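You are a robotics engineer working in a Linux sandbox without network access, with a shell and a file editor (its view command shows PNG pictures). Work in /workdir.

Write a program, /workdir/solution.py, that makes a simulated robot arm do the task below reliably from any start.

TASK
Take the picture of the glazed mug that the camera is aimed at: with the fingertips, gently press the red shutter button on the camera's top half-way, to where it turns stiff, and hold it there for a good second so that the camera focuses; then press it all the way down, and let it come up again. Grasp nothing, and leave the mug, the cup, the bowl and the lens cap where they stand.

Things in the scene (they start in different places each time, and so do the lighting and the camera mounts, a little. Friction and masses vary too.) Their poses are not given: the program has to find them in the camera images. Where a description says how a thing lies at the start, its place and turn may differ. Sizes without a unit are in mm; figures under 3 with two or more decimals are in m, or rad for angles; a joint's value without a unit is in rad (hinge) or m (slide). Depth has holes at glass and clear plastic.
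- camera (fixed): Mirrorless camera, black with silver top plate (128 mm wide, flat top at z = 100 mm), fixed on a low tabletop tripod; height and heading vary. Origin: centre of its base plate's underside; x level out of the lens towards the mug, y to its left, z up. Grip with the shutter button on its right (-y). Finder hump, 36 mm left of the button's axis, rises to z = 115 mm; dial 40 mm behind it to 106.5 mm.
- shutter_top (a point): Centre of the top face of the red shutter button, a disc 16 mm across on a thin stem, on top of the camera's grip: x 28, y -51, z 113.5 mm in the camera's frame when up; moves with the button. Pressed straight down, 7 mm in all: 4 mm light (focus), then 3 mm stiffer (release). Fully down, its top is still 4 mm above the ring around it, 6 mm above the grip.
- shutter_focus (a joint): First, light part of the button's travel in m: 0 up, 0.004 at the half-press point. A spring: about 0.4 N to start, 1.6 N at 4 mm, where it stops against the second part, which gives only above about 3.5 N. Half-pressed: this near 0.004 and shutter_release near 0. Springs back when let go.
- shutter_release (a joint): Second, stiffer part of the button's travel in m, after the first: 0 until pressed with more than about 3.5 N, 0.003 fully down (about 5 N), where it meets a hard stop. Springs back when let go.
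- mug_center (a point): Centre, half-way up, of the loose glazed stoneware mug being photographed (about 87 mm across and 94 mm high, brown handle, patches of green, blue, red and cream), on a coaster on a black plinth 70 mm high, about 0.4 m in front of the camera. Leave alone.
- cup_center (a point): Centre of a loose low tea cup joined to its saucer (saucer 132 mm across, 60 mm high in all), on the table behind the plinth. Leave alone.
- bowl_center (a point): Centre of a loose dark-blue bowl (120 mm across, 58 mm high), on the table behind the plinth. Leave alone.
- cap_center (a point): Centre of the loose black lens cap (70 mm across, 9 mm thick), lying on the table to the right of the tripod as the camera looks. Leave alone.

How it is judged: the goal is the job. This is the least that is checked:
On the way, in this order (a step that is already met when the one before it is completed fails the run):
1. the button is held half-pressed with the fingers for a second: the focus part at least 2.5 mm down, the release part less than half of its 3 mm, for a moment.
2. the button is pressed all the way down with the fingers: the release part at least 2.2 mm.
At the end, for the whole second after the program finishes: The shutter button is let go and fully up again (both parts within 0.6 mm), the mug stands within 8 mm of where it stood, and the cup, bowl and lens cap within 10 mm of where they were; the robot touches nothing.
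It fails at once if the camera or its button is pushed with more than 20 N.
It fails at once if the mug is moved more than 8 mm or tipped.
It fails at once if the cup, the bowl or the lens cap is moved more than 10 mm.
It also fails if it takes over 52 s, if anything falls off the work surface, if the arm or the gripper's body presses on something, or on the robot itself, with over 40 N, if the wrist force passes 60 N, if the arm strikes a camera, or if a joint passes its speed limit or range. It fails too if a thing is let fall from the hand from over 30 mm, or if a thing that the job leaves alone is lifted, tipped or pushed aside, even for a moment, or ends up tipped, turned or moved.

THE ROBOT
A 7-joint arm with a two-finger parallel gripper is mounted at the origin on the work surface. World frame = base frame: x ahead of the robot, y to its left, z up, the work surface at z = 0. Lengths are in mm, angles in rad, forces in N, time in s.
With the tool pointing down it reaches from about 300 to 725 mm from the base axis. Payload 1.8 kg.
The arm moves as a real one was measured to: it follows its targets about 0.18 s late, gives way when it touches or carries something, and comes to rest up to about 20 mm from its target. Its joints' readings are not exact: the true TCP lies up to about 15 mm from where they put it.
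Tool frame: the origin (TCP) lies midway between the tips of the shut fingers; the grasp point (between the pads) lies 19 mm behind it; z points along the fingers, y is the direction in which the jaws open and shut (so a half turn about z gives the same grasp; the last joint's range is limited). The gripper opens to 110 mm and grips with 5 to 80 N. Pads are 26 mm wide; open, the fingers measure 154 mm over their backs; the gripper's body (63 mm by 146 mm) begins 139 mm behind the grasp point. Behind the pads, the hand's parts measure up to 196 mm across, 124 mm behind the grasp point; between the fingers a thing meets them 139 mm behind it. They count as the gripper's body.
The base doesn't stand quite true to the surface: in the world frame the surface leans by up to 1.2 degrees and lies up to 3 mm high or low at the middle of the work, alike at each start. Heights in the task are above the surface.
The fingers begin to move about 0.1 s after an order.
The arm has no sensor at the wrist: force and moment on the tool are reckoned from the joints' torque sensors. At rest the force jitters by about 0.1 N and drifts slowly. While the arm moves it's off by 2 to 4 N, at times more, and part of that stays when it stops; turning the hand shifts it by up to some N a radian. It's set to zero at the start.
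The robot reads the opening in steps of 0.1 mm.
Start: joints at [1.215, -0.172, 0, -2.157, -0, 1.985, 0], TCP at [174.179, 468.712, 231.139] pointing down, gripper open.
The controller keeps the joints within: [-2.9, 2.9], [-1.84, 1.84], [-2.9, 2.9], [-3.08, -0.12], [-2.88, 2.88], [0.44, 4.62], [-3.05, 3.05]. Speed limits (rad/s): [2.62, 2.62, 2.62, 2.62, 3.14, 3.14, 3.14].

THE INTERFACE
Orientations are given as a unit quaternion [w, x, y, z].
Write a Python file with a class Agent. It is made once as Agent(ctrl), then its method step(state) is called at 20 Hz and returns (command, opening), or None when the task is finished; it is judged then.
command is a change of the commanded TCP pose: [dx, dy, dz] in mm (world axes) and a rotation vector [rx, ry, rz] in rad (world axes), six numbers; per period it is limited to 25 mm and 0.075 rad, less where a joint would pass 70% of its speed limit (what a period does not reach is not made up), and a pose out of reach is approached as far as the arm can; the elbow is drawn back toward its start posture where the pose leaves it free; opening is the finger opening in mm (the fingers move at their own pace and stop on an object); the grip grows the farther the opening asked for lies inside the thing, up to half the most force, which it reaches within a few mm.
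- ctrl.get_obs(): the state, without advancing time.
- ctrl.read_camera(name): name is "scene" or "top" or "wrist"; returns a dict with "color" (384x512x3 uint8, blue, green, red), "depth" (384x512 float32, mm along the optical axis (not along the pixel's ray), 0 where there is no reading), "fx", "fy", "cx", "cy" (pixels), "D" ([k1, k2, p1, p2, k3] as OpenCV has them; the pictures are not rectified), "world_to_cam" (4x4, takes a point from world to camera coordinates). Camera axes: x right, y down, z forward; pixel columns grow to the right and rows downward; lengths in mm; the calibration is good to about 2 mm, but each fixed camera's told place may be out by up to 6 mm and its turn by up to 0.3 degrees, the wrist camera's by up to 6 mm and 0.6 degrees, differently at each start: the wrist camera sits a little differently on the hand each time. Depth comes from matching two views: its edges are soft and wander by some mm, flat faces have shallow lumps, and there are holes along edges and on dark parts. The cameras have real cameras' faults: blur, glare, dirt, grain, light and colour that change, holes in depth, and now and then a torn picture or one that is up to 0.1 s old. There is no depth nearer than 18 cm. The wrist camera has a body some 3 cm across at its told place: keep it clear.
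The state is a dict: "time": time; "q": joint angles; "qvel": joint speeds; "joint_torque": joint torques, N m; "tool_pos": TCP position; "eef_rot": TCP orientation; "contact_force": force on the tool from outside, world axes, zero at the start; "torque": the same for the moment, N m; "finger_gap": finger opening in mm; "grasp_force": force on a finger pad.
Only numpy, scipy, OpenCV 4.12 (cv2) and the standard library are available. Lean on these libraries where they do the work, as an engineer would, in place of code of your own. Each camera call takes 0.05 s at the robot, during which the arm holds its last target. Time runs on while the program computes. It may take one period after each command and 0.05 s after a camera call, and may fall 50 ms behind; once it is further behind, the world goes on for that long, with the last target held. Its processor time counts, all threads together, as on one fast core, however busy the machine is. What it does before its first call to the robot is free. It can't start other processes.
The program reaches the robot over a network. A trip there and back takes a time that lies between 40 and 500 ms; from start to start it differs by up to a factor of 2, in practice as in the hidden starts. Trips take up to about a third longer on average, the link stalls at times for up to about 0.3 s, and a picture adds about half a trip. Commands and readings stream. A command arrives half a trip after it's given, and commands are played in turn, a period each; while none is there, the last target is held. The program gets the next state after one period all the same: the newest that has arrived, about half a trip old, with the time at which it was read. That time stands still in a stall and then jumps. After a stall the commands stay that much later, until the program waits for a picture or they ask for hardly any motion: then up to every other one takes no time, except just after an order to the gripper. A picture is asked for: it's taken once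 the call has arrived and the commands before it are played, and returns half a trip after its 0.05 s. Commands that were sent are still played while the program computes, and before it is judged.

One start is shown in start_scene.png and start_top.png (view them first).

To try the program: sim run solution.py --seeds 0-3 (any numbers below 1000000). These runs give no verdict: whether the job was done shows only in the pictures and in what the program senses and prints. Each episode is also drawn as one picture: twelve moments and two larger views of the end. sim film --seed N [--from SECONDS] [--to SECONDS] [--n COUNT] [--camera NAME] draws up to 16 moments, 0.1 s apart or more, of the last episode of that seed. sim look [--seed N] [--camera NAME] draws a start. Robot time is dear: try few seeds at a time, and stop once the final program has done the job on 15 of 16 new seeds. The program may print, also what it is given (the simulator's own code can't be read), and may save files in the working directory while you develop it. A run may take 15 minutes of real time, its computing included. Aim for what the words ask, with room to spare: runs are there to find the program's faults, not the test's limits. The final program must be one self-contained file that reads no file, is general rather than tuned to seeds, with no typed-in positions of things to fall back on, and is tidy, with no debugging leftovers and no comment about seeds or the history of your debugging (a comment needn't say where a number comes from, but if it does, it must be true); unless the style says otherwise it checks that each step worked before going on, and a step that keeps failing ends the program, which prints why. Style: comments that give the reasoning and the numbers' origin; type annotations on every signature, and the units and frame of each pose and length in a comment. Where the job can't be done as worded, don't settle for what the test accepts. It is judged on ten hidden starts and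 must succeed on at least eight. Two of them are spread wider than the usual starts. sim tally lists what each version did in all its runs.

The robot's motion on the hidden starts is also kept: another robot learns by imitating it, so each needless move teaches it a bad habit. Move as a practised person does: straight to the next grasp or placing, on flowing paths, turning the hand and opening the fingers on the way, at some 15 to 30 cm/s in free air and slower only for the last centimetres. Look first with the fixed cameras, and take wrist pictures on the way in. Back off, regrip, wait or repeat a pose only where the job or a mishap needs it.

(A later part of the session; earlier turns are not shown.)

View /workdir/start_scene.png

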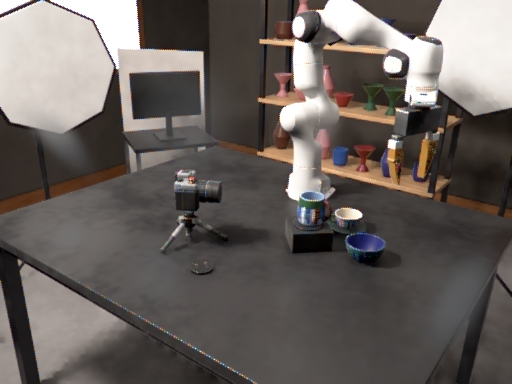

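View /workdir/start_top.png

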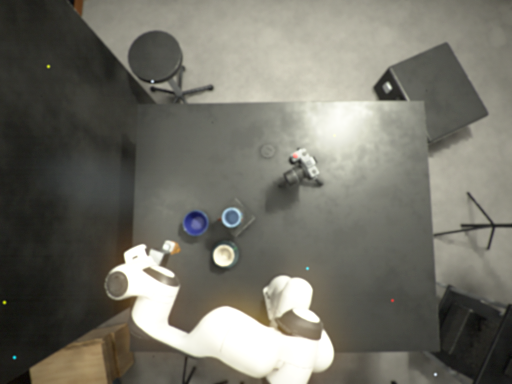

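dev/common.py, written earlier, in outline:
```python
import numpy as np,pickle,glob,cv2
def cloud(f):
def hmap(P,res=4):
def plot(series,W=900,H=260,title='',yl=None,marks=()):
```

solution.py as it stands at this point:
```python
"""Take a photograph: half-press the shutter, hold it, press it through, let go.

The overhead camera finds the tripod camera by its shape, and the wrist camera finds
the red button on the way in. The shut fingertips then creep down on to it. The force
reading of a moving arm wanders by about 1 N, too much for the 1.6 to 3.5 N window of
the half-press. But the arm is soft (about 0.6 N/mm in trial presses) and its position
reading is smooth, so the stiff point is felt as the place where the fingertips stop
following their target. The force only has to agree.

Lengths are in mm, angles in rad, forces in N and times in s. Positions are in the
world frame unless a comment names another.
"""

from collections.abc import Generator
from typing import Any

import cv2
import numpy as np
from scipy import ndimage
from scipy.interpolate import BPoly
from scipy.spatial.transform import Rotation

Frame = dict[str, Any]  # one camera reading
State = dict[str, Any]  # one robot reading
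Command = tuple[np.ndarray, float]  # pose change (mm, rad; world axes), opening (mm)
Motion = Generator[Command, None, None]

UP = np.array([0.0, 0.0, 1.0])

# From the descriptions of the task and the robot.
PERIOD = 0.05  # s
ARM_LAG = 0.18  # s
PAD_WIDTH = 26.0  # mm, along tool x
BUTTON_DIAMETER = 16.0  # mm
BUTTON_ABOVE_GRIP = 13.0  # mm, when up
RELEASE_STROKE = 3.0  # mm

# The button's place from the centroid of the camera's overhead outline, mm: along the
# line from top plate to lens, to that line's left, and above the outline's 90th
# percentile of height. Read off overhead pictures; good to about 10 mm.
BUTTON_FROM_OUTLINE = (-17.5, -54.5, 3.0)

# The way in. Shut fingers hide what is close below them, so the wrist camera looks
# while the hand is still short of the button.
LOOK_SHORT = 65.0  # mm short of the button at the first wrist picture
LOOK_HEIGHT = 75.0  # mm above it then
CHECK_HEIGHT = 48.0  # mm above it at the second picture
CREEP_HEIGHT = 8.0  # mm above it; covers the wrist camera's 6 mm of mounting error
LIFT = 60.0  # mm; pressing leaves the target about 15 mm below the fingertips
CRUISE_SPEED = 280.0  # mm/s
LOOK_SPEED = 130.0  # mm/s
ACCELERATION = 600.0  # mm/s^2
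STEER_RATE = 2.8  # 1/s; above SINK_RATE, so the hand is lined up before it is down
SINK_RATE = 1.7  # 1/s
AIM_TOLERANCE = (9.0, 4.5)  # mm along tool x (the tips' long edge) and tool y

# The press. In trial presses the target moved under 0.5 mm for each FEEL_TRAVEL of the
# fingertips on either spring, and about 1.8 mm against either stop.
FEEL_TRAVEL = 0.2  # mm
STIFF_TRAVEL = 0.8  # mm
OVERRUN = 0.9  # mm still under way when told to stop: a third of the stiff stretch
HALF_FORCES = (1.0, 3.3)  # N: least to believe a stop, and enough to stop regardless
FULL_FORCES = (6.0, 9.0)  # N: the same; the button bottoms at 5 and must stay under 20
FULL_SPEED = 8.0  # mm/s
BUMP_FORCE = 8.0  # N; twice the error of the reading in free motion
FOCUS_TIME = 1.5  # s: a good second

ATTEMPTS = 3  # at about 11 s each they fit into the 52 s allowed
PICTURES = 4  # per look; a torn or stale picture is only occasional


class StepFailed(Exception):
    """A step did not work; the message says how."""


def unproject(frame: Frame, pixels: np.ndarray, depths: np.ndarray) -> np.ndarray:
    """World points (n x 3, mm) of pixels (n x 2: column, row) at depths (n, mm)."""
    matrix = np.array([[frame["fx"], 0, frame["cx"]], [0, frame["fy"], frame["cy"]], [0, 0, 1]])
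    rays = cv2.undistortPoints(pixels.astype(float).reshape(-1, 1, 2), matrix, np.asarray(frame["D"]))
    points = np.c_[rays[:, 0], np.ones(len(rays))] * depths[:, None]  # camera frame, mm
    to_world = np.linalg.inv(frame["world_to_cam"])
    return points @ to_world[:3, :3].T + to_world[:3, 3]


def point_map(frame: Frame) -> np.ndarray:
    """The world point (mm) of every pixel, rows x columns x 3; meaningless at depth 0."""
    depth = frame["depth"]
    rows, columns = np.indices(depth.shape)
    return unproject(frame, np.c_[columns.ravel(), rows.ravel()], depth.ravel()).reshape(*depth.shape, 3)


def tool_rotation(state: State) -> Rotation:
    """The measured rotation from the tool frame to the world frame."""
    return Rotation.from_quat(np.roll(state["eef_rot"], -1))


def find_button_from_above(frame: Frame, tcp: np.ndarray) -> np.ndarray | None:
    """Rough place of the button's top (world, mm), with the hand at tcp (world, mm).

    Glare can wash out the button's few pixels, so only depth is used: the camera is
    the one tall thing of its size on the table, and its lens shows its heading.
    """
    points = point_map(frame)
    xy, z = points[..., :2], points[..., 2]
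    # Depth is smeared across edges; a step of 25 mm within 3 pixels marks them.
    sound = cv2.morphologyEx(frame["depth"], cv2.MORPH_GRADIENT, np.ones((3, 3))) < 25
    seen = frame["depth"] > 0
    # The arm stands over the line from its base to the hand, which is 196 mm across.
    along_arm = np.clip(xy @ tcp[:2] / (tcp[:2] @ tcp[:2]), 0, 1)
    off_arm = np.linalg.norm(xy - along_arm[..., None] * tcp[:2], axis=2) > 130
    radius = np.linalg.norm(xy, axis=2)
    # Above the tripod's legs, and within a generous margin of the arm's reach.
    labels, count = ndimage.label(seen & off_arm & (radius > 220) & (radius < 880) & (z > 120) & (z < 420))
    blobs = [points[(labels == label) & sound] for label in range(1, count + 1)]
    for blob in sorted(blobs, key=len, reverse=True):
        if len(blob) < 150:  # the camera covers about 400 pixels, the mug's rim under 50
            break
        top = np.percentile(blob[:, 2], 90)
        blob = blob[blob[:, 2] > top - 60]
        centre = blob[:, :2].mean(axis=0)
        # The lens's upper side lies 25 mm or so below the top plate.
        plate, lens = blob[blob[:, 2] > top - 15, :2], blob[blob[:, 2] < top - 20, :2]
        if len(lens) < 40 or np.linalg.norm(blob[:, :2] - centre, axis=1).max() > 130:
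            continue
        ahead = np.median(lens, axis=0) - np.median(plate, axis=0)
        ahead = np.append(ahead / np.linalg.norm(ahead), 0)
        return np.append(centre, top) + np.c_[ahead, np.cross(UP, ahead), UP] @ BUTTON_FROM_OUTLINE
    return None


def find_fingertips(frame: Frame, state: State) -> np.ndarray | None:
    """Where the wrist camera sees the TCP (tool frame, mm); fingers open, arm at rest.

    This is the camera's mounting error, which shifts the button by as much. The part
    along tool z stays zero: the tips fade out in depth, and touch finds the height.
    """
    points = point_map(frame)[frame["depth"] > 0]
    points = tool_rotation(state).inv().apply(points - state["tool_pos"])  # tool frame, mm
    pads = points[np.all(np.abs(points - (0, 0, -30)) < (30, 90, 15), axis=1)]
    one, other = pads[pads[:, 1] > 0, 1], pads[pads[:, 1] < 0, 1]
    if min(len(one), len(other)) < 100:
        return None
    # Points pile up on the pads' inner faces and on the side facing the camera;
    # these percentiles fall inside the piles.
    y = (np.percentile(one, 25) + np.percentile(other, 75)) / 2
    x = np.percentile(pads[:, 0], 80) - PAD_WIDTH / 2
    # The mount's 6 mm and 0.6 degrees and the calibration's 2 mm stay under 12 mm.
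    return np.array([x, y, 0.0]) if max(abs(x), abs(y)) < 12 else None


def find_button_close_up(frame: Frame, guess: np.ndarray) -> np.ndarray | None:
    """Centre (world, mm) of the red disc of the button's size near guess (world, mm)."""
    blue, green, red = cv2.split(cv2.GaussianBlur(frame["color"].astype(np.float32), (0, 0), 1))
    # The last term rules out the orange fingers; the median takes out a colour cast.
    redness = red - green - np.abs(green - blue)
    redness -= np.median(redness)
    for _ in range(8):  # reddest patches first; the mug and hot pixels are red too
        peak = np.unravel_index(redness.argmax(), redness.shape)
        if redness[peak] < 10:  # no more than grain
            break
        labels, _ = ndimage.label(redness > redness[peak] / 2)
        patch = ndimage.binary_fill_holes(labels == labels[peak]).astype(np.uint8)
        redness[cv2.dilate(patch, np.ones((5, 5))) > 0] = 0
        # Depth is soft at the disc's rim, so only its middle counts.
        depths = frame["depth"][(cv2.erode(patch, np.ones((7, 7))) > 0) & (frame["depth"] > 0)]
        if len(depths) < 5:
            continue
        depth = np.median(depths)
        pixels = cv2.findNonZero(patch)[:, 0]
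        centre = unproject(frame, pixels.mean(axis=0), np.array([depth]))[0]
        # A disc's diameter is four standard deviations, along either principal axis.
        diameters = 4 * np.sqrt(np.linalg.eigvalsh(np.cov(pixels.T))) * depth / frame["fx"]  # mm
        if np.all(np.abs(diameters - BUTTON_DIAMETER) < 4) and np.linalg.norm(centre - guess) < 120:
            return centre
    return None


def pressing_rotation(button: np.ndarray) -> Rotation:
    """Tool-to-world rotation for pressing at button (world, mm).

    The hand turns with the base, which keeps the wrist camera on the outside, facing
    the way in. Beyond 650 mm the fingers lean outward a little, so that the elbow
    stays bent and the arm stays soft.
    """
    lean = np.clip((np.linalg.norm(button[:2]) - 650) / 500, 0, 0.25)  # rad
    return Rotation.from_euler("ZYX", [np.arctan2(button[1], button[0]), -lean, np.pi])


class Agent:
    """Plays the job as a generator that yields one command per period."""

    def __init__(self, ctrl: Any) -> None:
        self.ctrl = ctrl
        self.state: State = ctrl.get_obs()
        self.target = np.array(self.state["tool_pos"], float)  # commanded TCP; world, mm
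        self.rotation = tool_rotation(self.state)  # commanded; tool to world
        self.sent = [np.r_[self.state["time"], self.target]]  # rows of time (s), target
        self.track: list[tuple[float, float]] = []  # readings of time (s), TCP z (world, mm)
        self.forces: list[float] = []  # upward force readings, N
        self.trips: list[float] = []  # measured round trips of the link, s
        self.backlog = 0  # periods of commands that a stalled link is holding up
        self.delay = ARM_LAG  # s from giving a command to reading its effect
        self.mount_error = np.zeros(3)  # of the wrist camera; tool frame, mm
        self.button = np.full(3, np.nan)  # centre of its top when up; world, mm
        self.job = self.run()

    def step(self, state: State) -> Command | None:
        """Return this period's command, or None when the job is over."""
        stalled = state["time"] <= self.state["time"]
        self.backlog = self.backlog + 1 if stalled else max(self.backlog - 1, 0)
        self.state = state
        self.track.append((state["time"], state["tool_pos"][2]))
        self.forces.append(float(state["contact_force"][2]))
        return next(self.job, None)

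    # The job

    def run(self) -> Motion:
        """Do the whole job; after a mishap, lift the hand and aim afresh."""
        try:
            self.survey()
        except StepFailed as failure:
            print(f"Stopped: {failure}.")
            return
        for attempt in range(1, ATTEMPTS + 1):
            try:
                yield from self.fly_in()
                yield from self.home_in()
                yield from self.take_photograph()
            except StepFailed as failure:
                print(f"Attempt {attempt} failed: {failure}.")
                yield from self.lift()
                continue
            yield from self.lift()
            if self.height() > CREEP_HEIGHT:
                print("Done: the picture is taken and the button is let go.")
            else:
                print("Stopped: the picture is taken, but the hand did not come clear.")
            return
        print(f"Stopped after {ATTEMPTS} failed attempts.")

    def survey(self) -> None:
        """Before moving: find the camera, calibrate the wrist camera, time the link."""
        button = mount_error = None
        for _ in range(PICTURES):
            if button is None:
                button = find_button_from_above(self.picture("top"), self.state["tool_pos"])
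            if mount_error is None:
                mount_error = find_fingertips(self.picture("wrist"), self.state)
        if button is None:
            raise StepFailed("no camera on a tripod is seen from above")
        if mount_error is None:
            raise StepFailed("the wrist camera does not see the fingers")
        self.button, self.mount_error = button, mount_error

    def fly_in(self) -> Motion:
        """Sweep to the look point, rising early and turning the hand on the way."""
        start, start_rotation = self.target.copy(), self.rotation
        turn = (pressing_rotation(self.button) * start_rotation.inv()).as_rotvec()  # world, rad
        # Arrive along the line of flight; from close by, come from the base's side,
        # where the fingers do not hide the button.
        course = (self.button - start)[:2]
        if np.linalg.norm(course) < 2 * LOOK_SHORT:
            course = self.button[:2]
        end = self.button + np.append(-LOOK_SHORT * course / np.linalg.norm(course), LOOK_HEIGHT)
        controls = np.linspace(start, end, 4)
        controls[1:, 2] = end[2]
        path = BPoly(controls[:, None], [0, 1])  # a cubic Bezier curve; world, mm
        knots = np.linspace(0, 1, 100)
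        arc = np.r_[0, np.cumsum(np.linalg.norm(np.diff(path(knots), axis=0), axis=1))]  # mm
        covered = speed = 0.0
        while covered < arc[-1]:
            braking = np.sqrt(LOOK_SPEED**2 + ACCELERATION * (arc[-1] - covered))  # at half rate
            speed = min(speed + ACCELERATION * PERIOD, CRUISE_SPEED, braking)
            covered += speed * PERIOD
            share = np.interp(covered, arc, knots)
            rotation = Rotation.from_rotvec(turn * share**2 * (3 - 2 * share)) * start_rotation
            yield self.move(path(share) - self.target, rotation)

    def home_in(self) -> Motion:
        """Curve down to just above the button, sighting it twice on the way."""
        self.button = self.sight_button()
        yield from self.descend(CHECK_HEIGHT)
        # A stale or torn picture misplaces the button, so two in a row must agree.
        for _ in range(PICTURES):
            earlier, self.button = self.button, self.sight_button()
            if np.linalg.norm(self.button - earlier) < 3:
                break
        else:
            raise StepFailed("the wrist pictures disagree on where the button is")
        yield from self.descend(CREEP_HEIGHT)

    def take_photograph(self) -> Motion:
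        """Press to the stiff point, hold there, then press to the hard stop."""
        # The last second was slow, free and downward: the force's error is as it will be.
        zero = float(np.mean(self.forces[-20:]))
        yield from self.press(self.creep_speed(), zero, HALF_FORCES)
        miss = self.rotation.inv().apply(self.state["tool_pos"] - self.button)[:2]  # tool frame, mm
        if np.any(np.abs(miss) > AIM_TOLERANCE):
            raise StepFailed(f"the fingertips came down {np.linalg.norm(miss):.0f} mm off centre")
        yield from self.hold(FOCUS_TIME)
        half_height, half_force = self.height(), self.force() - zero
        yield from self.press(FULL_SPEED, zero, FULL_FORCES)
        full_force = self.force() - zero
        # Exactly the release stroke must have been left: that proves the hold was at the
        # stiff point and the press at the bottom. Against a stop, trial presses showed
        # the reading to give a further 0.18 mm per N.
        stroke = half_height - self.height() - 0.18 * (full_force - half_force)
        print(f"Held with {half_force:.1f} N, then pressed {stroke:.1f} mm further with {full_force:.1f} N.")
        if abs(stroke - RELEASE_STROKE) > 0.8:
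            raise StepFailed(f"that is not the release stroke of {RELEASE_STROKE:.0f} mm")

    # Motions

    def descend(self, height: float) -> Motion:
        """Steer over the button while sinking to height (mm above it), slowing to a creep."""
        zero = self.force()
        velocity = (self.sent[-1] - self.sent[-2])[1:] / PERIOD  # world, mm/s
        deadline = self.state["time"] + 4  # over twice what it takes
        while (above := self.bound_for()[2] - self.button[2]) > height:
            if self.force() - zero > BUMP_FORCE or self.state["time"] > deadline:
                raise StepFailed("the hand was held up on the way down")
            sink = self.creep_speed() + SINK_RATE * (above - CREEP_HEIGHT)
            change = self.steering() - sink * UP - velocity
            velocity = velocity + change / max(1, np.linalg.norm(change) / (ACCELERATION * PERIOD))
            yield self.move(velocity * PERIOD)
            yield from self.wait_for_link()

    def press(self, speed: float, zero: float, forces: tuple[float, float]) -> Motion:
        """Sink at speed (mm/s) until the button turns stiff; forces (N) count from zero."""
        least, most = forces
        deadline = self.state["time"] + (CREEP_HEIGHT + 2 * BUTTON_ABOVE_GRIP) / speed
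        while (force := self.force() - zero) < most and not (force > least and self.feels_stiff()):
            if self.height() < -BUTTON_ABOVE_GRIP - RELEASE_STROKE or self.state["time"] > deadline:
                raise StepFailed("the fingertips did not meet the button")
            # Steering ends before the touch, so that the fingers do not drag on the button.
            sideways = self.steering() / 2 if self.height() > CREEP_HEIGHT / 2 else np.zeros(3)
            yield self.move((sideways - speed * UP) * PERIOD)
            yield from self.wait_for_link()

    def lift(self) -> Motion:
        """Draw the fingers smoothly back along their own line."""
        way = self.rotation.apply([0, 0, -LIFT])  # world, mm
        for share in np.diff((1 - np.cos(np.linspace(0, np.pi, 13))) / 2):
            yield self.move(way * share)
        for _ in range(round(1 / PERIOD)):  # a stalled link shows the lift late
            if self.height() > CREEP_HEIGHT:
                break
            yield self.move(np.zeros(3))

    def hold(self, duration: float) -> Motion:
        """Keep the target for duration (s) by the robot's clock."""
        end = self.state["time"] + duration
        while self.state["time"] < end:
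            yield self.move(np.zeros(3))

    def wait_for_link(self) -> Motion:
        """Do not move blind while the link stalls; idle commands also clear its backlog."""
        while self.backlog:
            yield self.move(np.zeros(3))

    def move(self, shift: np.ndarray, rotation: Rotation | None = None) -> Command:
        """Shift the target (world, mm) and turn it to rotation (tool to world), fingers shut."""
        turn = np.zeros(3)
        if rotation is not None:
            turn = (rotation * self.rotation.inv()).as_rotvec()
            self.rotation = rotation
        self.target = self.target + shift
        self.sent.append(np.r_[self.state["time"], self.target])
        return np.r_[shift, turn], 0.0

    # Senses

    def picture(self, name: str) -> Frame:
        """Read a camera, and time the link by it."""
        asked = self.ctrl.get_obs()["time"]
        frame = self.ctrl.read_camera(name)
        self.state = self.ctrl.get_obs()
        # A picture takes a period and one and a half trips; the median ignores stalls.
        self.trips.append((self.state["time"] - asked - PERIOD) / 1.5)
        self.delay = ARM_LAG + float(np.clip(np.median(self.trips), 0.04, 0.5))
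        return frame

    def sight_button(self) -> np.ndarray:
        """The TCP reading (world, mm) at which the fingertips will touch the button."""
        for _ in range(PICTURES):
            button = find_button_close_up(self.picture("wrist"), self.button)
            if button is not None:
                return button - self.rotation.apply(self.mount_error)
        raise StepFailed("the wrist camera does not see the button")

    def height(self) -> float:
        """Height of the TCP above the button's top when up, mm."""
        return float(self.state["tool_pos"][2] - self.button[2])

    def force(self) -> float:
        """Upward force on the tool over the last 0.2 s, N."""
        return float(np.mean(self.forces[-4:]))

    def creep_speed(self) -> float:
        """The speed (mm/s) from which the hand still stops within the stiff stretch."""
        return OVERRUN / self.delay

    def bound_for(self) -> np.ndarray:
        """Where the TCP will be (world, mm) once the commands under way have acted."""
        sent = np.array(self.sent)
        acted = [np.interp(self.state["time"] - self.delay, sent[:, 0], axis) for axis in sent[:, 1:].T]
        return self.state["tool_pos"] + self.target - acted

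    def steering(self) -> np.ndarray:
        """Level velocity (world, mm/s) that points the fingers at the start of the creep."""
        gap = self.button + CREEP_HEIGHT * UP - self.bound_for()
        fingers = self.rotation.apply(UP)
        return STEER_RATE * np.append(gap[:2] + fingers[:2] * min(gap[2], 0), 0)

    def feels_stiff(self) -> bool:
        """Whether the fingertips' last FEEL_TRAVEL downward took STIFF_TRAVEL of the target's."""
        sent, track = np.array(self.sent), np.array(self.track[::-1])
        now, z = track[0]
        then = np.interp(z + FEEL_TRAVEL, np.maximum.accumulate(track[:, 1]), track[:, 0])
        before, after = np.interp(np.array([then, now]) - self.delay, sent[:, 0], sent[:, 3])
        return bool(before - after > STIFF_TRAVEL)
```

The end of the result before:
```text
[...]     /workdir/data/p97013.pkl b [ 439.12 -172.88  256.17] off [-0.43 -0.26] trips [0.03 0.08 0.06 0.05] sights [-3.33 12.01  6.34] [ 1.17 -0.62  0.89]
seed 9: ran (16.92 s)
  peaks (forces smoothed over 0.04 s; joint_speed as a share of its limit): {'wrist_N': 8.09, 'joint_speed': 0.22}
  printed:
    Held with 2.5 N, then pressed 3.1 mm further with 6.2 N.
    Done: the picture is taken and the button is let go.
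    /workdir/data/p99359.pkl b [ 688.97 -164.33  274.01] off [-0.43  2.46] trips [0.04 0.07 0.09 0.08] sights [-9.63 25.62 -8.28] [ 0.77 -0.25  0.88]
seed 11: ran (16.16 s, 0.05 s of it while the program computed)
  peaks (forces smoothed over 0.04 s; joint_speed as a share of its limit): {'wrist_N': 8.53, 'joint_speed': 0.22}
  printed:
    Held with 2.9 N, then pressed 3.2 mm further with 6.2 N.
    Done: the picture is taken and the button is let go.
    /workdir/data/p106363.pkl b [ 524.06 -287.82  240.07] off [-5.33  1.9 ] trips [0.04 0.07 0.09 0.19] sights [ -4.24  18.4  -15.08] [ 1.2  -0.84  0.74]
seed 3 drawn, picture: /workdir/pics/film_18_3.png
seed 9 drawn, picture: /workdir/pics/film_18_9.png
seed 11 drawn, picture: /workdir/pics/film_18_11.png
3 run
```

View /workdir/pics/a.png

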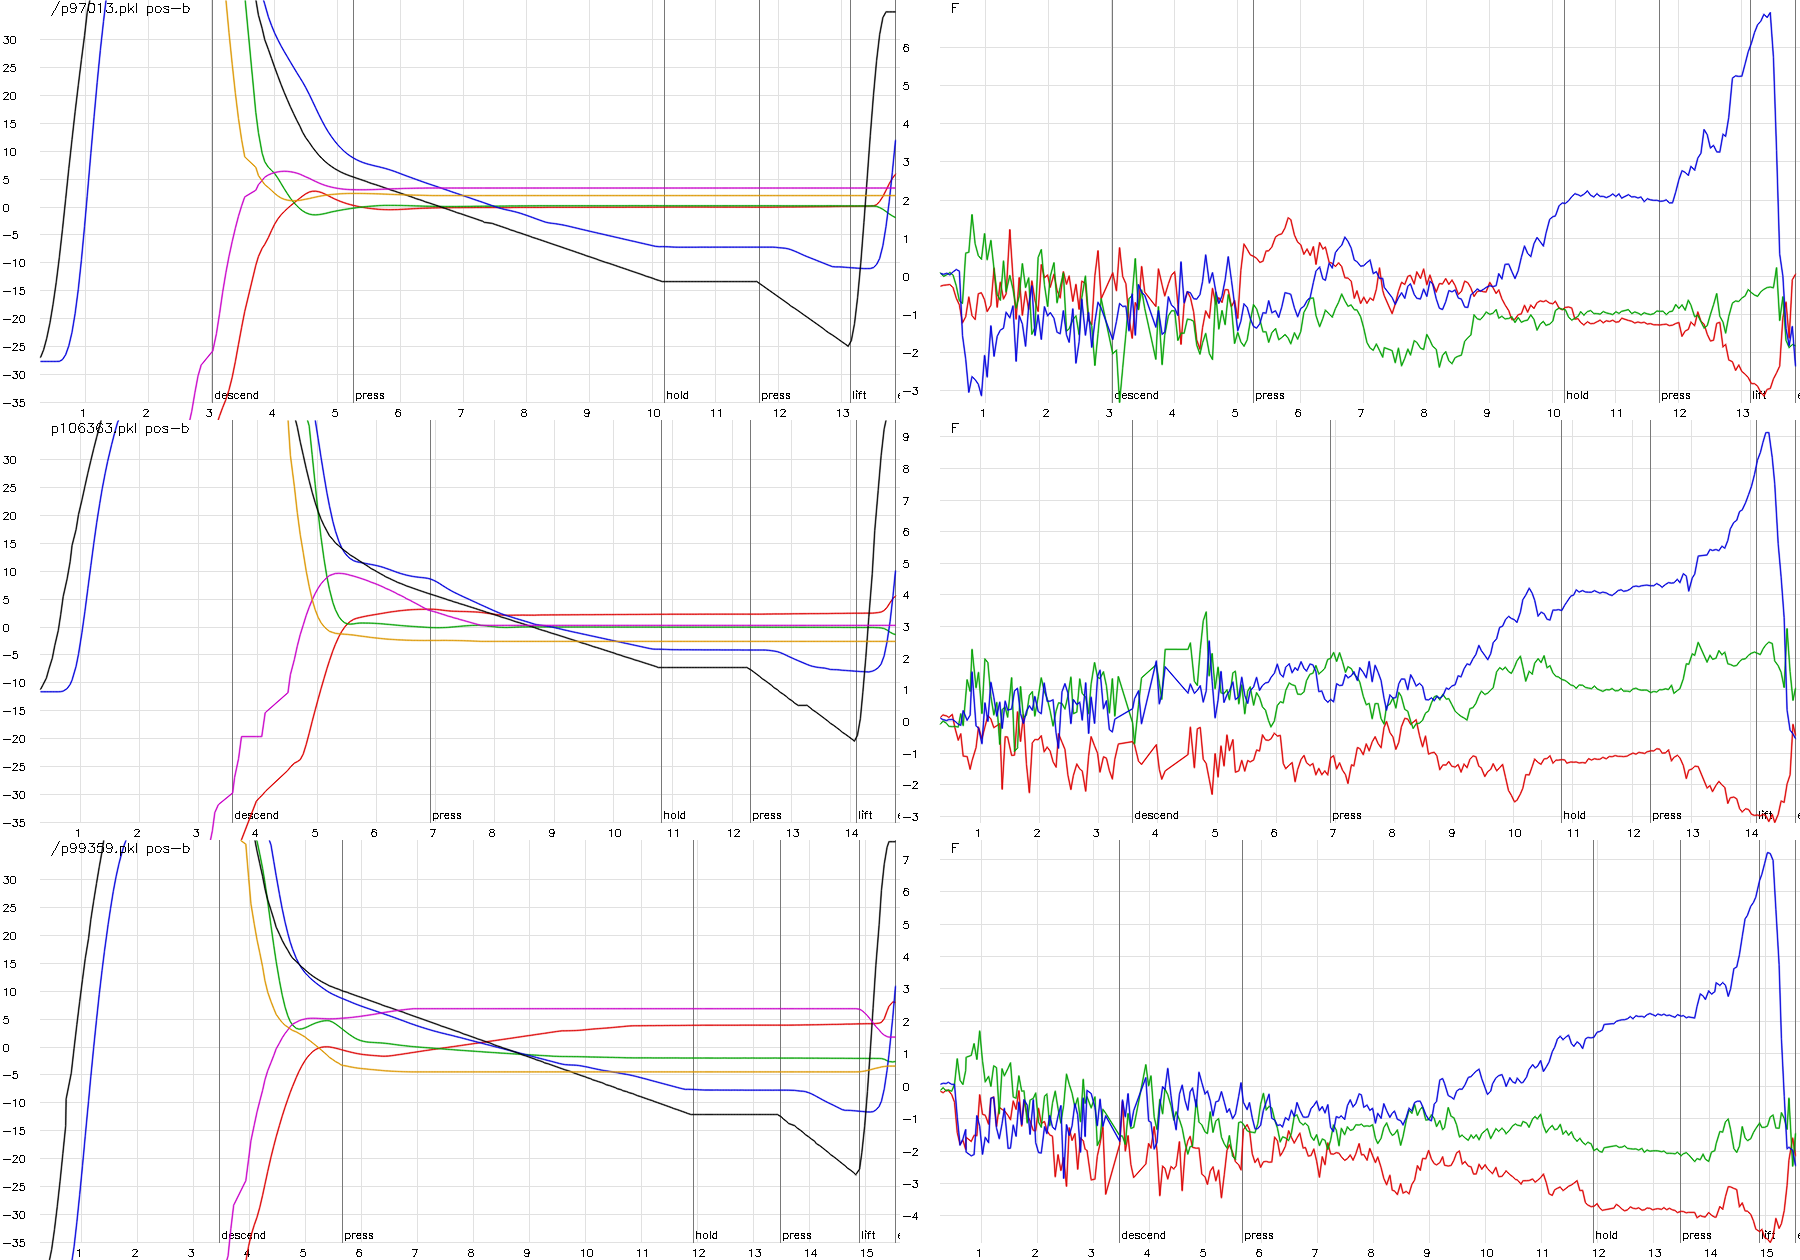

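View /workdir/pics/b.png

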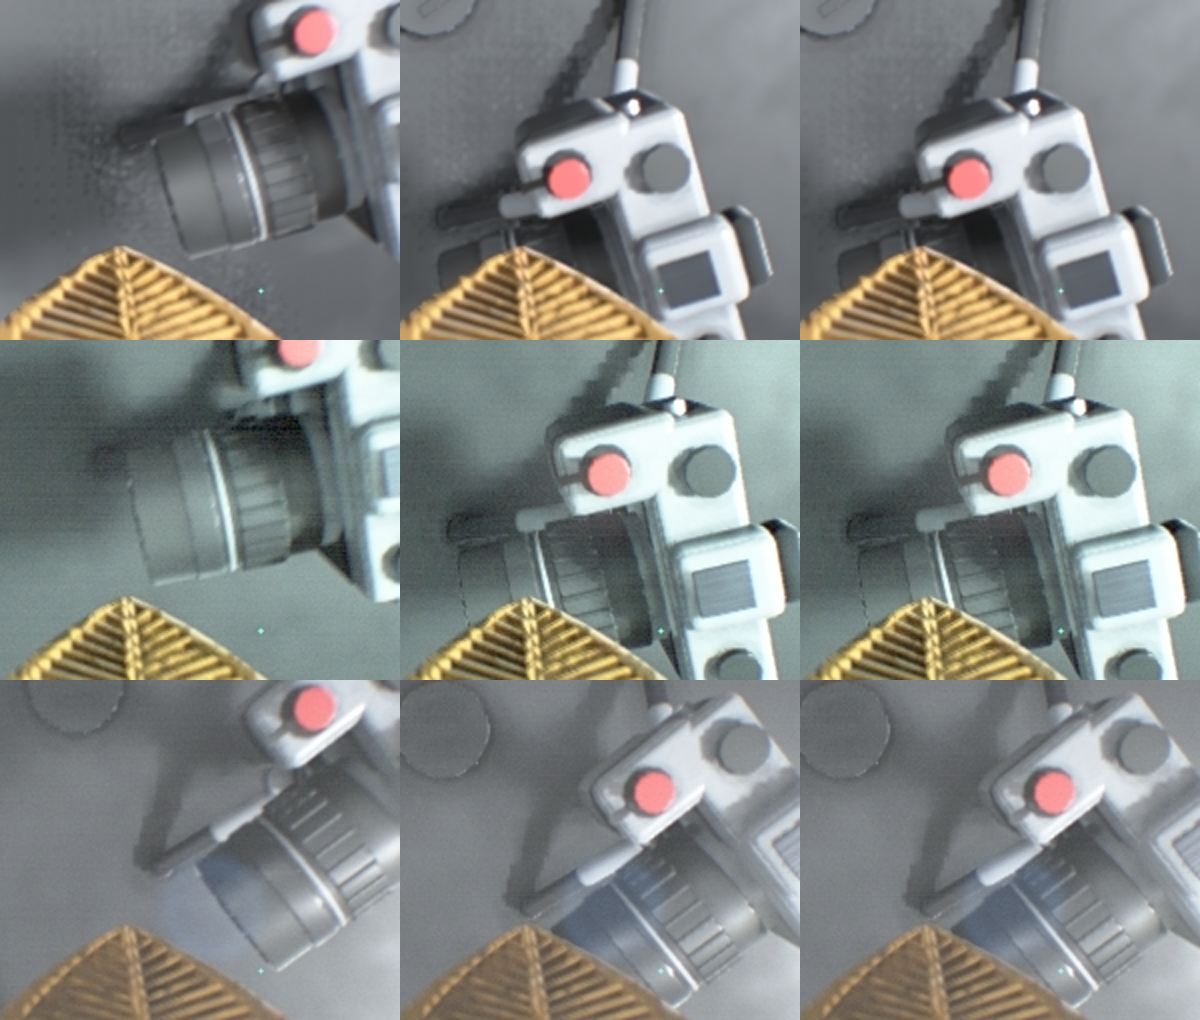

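```bash
cd /workdir; cat > dev/stress.py <<'E'
from common import *
import sys,time; sys.path.insert(0,'/workdir'); import solution as S
rng=np.random.default_rng(0); bad=[];n=0;errs=[];T=0
for f in sorted(glob.glob('/workdir/data/p*.pkl')+glob.glob('/workdir/data/probe/p*.pkl'))[:8]:
    log,pics,info=pickle.load(open(f,'rb'))
    for _,_,w,_ in pics[2:4]:
        ref=S.find_button_close_up(w,info['b'])
        for k in range(25):
            c=w['color']*np.exp(rng.uniform(-1.2,.4))*rng.uniform(.87,1.15,3); v=rng.uniform(0,.5)*(k%2)
            c=c*(1-v)+v*255*rng.uniform(.9,1,3)+rng.normal(0,rng.uniform(0,10),c.shape)
            x=dict(w,color=np.clip(c,0,255).astype(np.uint8)); t=time.process_time(); r=S.find_button_close_up(x,info['b']+rng.uniform(-30,30,3));T+=time.process_time()-t;n+=1
            if r is None or np.linalg.norm(r-ref)>2: bad.append(x['color'][50:260,200:420]); 
            if r is not None: errs.append(np.linalg.norm(r-ref))
print(n,len(bad),np.sort(errs)[-5:],T/n)
bad=(bad+[np.zeros((210,220,3),np.uint8)]*16)[:16]
cv2.imwrite('/workdir/pics/a.png',np.vstack([np.hstack(bad[:8]),np.hstack(bad[8:])]))
for f in sorted(glob.glob('/workdir/data/g*.pkl')):
    d=pickle.load(open(f,'rb'));print(S.find_button_from_above(d['top'],d['st']['tool_pos']),S.find_fingertips(d['wrist'],d['st']))
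E
python3 dev/stress.py
```

View /workdir/pics/a.png

```text
300 37 [1.98 2.   2.06 2.33 2.45] 0.025893104739999954
[543.74  44.28 264.05] [-3.24 -4.26  0.  ]
[ 515.19 -276.51  227.24] [-5.31  1.98  0.  ]
[ 442.02 -101.39  245.34] [-2.74 -2.16  0.  ]
[ 639.57 -106.92  249.49] [-3.42 -3.92  0.  ]
[ 583.85 -216.55  245.02] [-5.03  0.86  0.  ]
[ 606.59 -181.94  264.5 ] [-1.19  1.52  0.  ]
[ 585.53 -290.21  256.1 ] [-4.13  1.28  0.  ]
[ 492.54 -112.98  248.31] [3.79 1.36 0.  ]
[ 568.99 -159.18  236.43] [-1.03 -1.75  0.  ]
[619.23 -64.01 260.82] [ 0.6  -0.14  0.  ]
[ 435.91 -160.6   263.65] [-0.51 -0.49  0.  ]
[ 683.55 -142.78  268.91] [-0.54  2.34  0.  ]
```

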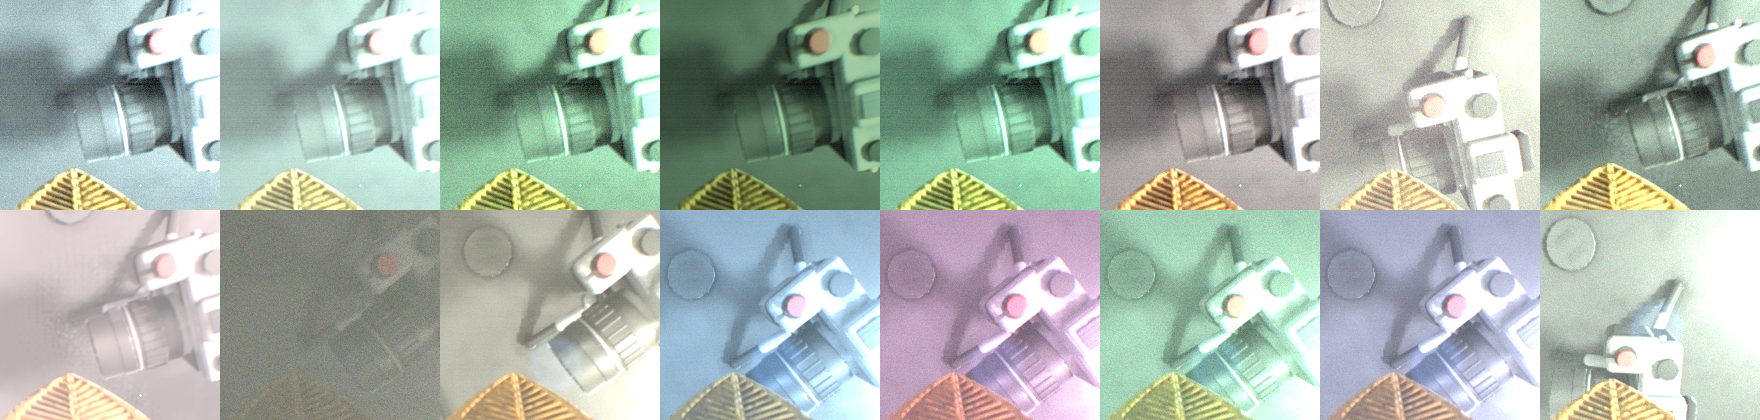

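```bash
cd /workdir; python3 - <<'E'
s=open('/workdir/solution.py').read()
a=s.index('def find_button_close_up'); b=s.index('def pressing_rotation')
s=s[:a]+'''def find_button_close_up(frame: Frame, guess: np.ndarray) -> np.ndarray | None:
    """Centre (world, mm) of the red disc of the button's size near guess (world, mm).

    Light and colour vary, so the disc, some 20 pixels across, only has to be redder
    than what lies around it.
    """
    blue, green, red = cv2.split(frame["color"].astype(np.float32))
    redness = cv2.GaussianBlur(red - (green + blue) / 2, (0, 0), 1.2)
    middle, around = cv2.blur(redness, (11, 11)), cv2.blur(redness, (41, 41))
    contrast = middle - around
    # The fingers are orange. They end 235 mm from the lens and mostly have no depth.
    contrast[cv2.medianBlur(frame["depth"], 5) < 245] = 0
    for _ in range(10):  # best first; the mug, lens flares and finger edges are rivals
        peak = np.unravel_index(contrast.argmax(), contrast.shape)
        if contrast[peak] < 4:  # no more than grain
            break
        window = cv2.circle(np.zeros(contrast.shape, np.uint8), (int(peak[1]), int(peak[0])), 18, 1, -1) > 0
        labels, _ = ndimage.label(window & (redness > (middle[peak] + around[peak]) / 2))
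        contrast[window] = 0
        patch = (window & (labels == labels[peak])).astype(np.uint8)
        # Depth is soft at the disc's rim, so only its middle counts.
        depths = frame["depth"][(cv2.erode(patch, np.ones((7, 7))) > 0) & (frame["depth"] > 0)]
        if len(depths) < 5:
            continue
        depth = np.median(depths)
        pixels = cv2.findNonZero(patch)[:, 0]
        centre = unproject(frame, pixels.mean(axis=0), np.array([depth]))[0]
        # A disc's diameter is four standard deviations, along either principal axis.
        diameters = 4 * np.sqrt(np.linalg.eigvalsh(np.cov(pixels.T))) * depth / frame["fx"]  # mm
        # The guess is surer in height than across, where it depends on the heading.
        near = np.all(np.abs(centre - guess) < (120, 120, 40))
        if near and np.all(np.abs(diameters - BUTTON_DIAMETER) < 4):
            return centre
    return None


'''+s[b:]
def rep(x,y):
    global s
    assert s.count(x)==1,x
    s=s.replace(x,y)
rep('BUTTON_ABOVE_GRIP = 13.0  # mm, when up\n','')
rep('HALF_FORCES = (1.0, 3.3)','HALF_FORCES = (1.0, 3.8)')
rep('FULL_SPEED = 8.0  # mm/s\n','FULL_SPEED = 8.0  # mm/s\nPRESS_REACH = 40.0  # mm of target travel before a press gives up; it takes about 20\n')
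rep('''        deadline = self.state["time"] + (CREEP_HEIGHT + 2 * BUTTON_ABOVE_GRIP) / speed
''','''        lowest = self.target[2] - PRESS_REACH
''')
rep('''self.height() < -BUTTON_ABOVE_GRIP - RELEASE_STROKE or self.state["time"] > deadline:''','self.target[2] < lowest:')
rep('''            # Steering ends before the touch, so that the fingers do not drag on the button.
            sideways = self.steering() / 2 if self.height() > CREEP_HEIGHT / 2 else np.zeros(3)''','''            # Steering eases off and ends 2 mm early, so as not to drag on the button.
            sideways = self.steering() / 2 if self.height() > 2 else np.zeros(3)''')
rep('''            yield self.move(velocity * PERIOD)
            yield from self.wait_for_link()
''','''            yield self.move(velocity * PERIOD)
            if above < CHECK_HEIGHT:
                yield from self.wait_for_link()
''')
rep('''+ 4  # over twice what it takes''','''+ 6  # s; it takes about 2''')
rep('''        self.state = self.ctrl.get_obs()
''','''        self.state = self.ctrl.get_obs()
        self.backlog = 0  # a picture waits for all earlier commands
''')
rep('ATTEMPTS = 3  # at about 11 s each they fit into the 52 s allowed','ATTEMPTS = 3  # at about 15 s each they fit into the 52 s allowed')
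open('/workdir/solution.py','w').write(s)
E
python3 dev/stress.py | head -1
```

View /workdir/pics/a.png

```text
300 13 [ 2.11  2.24  2.33  2.48 37.5 ] 0.00813965699666668
```

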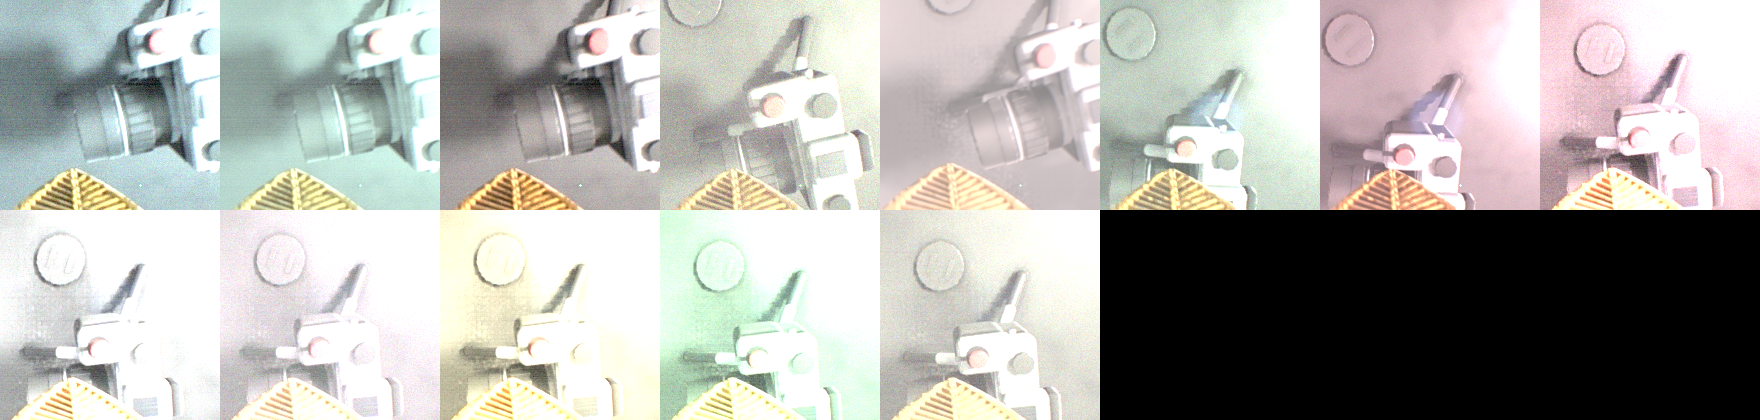

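```bash
cd /workdir; cat solution.py dev/tail.py > dev/logged.py; cat dev/logged.py - > dev/faulty.py <<'E'

_L=Agent
class Agent(_L):
    n=0
    def fly_in(s):
        s.n+=1; yield from super().fly_in()
    def sight_button(s):
        return super().sight_button()+(s.rotation.apply([0,18,0]) if s.n==1 else 0)
    def feels_stiff(s):
        return s.n!=2 and super().feels_stiff()
E
sim run dev/faulty.py --seeds 5; sim run dev/logged.py --seeds 100-104
cat > dev/pl2.py <<'E'
from common import *
import sys,os
fs=sorted(glob.glob('/workdir/data/p*.pkl'),key=os.path.getmtime)[-int(sys.argv[1]):]
rows=[]
for f in fs:
    log,pics,info=pickle.load(open(f,'rb'))
    g=lambda k:np.array([l[1][k] for l in log]); t=g('time');p=g('tool_pos');F=g('contact_force');c=np.array([l[2] for l in log]);b=info['b']
    mk=[(t[i],log[i][0]) for i in range(1,len(log)) if log[i][0]!=log[i-1][0]]
    tu,i=np.unique(t,return_index=True); v=np.linalg.norm(np.gradient(p[i],tu,axis=0),axis=1)
    rows.append(np.hstack([plot([(t,(p-b)[:,i]) for i in range(3)]+[(t,F[:,2])],W=1200,H=300,yl=(-15,15),title=f[-11:]+' pos-b, Fz',marks=mk),plot([(tu[tu<7],v[tu<7])],W=400,H=300,title='speed'),plot([(-np.linalg.norm((p-b)[:,:2],axis=1).clip(0,150),(p-b)[:,2])],W=300,H=300,title='side')]))
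cv2.imwrite('/workdir/pics/a.png',np.vstack(rows))
E
python3 dev/pl2.py 6
```

View /workdir/pics/a.png

```text
seed 5: ran (41.36 s)
  peaks (forces smoothed over 0.04 s; joint_speed as a share of its limit): {'wrist_N': 11.35, 'joint_speed': 0.2}
  printed:
    Held with 1.8 N, then pressed -0.3 mm further with 6.1 N.
    Attempt 1 failed: that is not the release stroke of 3 mm.
    Held with 4.4 N, then pressed 0.3 mm further with 9.3 N.
    Attempt 2 failed: that is not the release stroke of 3 mm.
    Held with 3.0 N, then pressed 3.0 mm further with 6.2 N.
    Done: the picture is taken and the button is let go.
    /workdir/data/p88072.pkl b [ 502.91 -121.63  248.35] off [3.91 1.5 ] trips [0.03 0.22 0.09 0.09 0.07 0.06 0.06 0.06] sights [-8.73 10.26  0.45] [ 2.39 -0.11  1.71] [1.35 0.57 0.47] [-0.24  0.61 -0.66] [0.1  0.44 0.01] [-0.31  0.38 -0.48]
seed 5 drawn, picture: /workdir/pics/film_19_5.png
1 run
seed 100: ran (15.11 s, 0.07 s of it while the program computed)
  peaks (forces smoothed over 0.04 s; joint_speed as a share of its limit): {'wrist_N': 6.94, 'joint_speed': 0.2}
  printed:
    Held with 3.0 N, then pressed 3.0 mm further with 6.3 N.
    Done: the picture is taken and the button is let go.
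    /workdir/data/p75332.pkl b [ 543.26 -220.26  269.02] off [-4.09 -0.76] trips [0.04 0.05 0.12 0.07] sights [-2.93  4.07 -8.1 ] [ 0.68 -0.67  0.63]
seed 101: ran (15.79 s)
  peaks (forces smoothed over 0.04 s; joint_speed as a share of its limit): {'wrist_N': 8.16, 'joint_speed': 0.21}
  printed:
    Held with 1.8 N, then pressed 3.2 mm further with 6.1 N.
    Done: the picture is taken and the button is let go.
    /workdir/data/p101980.pkl b [ 606.28 -185.85  273.05] off [-3.27  0.53] trips [0.04 0.06 0.08 0.06] sights [ -4.65  14.21 -11.67] [ 0.92 -0.19  0.34]
seed 102: ran (23.17 s)
  peaks (forces smoothed over 0.04 s; joint_speed as a share of its limit): {'wrist_N': 7.16, 'joint_speed': 0.2}
  printed:
    Held with 1.5 N, then pressed 4.8 mm further with 6.2 N.
    Attempt 1 failed: that is not the release stroke of 3 mm.
    Held with 3.6 N, then pressed 3.0 mm further with 6.0 N.
    Done: the picture is taken and the button is let go.
    /workdir/data/p88109.pkl b [641.94 -37.12 266.04] off [ 2.16 -0.79] trips [0.03 0.05 0.06 0.06 0.14 0.06] sights [-6.71 12.93  7.33] [1.77 0.17 2.74] [0.13 0.09 1.1 ] [-0.02 -0.33  0.15]
seed 103: ran (15.97 s, 0.06 s of it while the program computed)
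  peaks (forces smoothed over 0.04 s; joint_speed as a share of its limit): {'wrist_N': 7.8, 'joint_speed': 0.23}
  printed:
    Held with 2.9 N, then pressed 2.9 mm further with 6.1 N.
    Done: the picture is taken and the button is let go.
    /workdir/data/p96378.pkl b [ 460.99 -262.36  250.38] off [-2.8   2.51] trips [0.03 0.04 0.17 0.05] sights [  0.82  27.32 -13.1 ] [ 0.41 -0.53  0.15]
seed 104: ran (16.28 s)
  peaks (forces smoothed over 0.04 s; joint_speed as a share of its limit): {'wrist_N': 7.01, 'joint_speed': 0.23}
  printed:
    Held with 2.5 N, then pressed 2.8 mm further with 6.3 N.
    Done: the picture is taken and the button is let go.
    /workdir/data/p76865.pkl b [ 677.36 -154.66  268.5 ] off [-3.34 -1.62] trips [0.05 0.06 0.08 0.07] sights [-11.96  22.05 -15.21] [ 1.03 -0.15  1.13]
seed 100 drawn, picture: /workdir/pics/film_24_100.png
seed 101 drawn, picture: /workdir/pics/film_24_101.png
seed 102 drawn, picture: /workdir/pics/film_24_102.png
seed 103 drawn, picture: /workdir/pics/film_24_103.png
seed 104 drawn, picture: /workdir/pics/film_24_104.png
5 run
```

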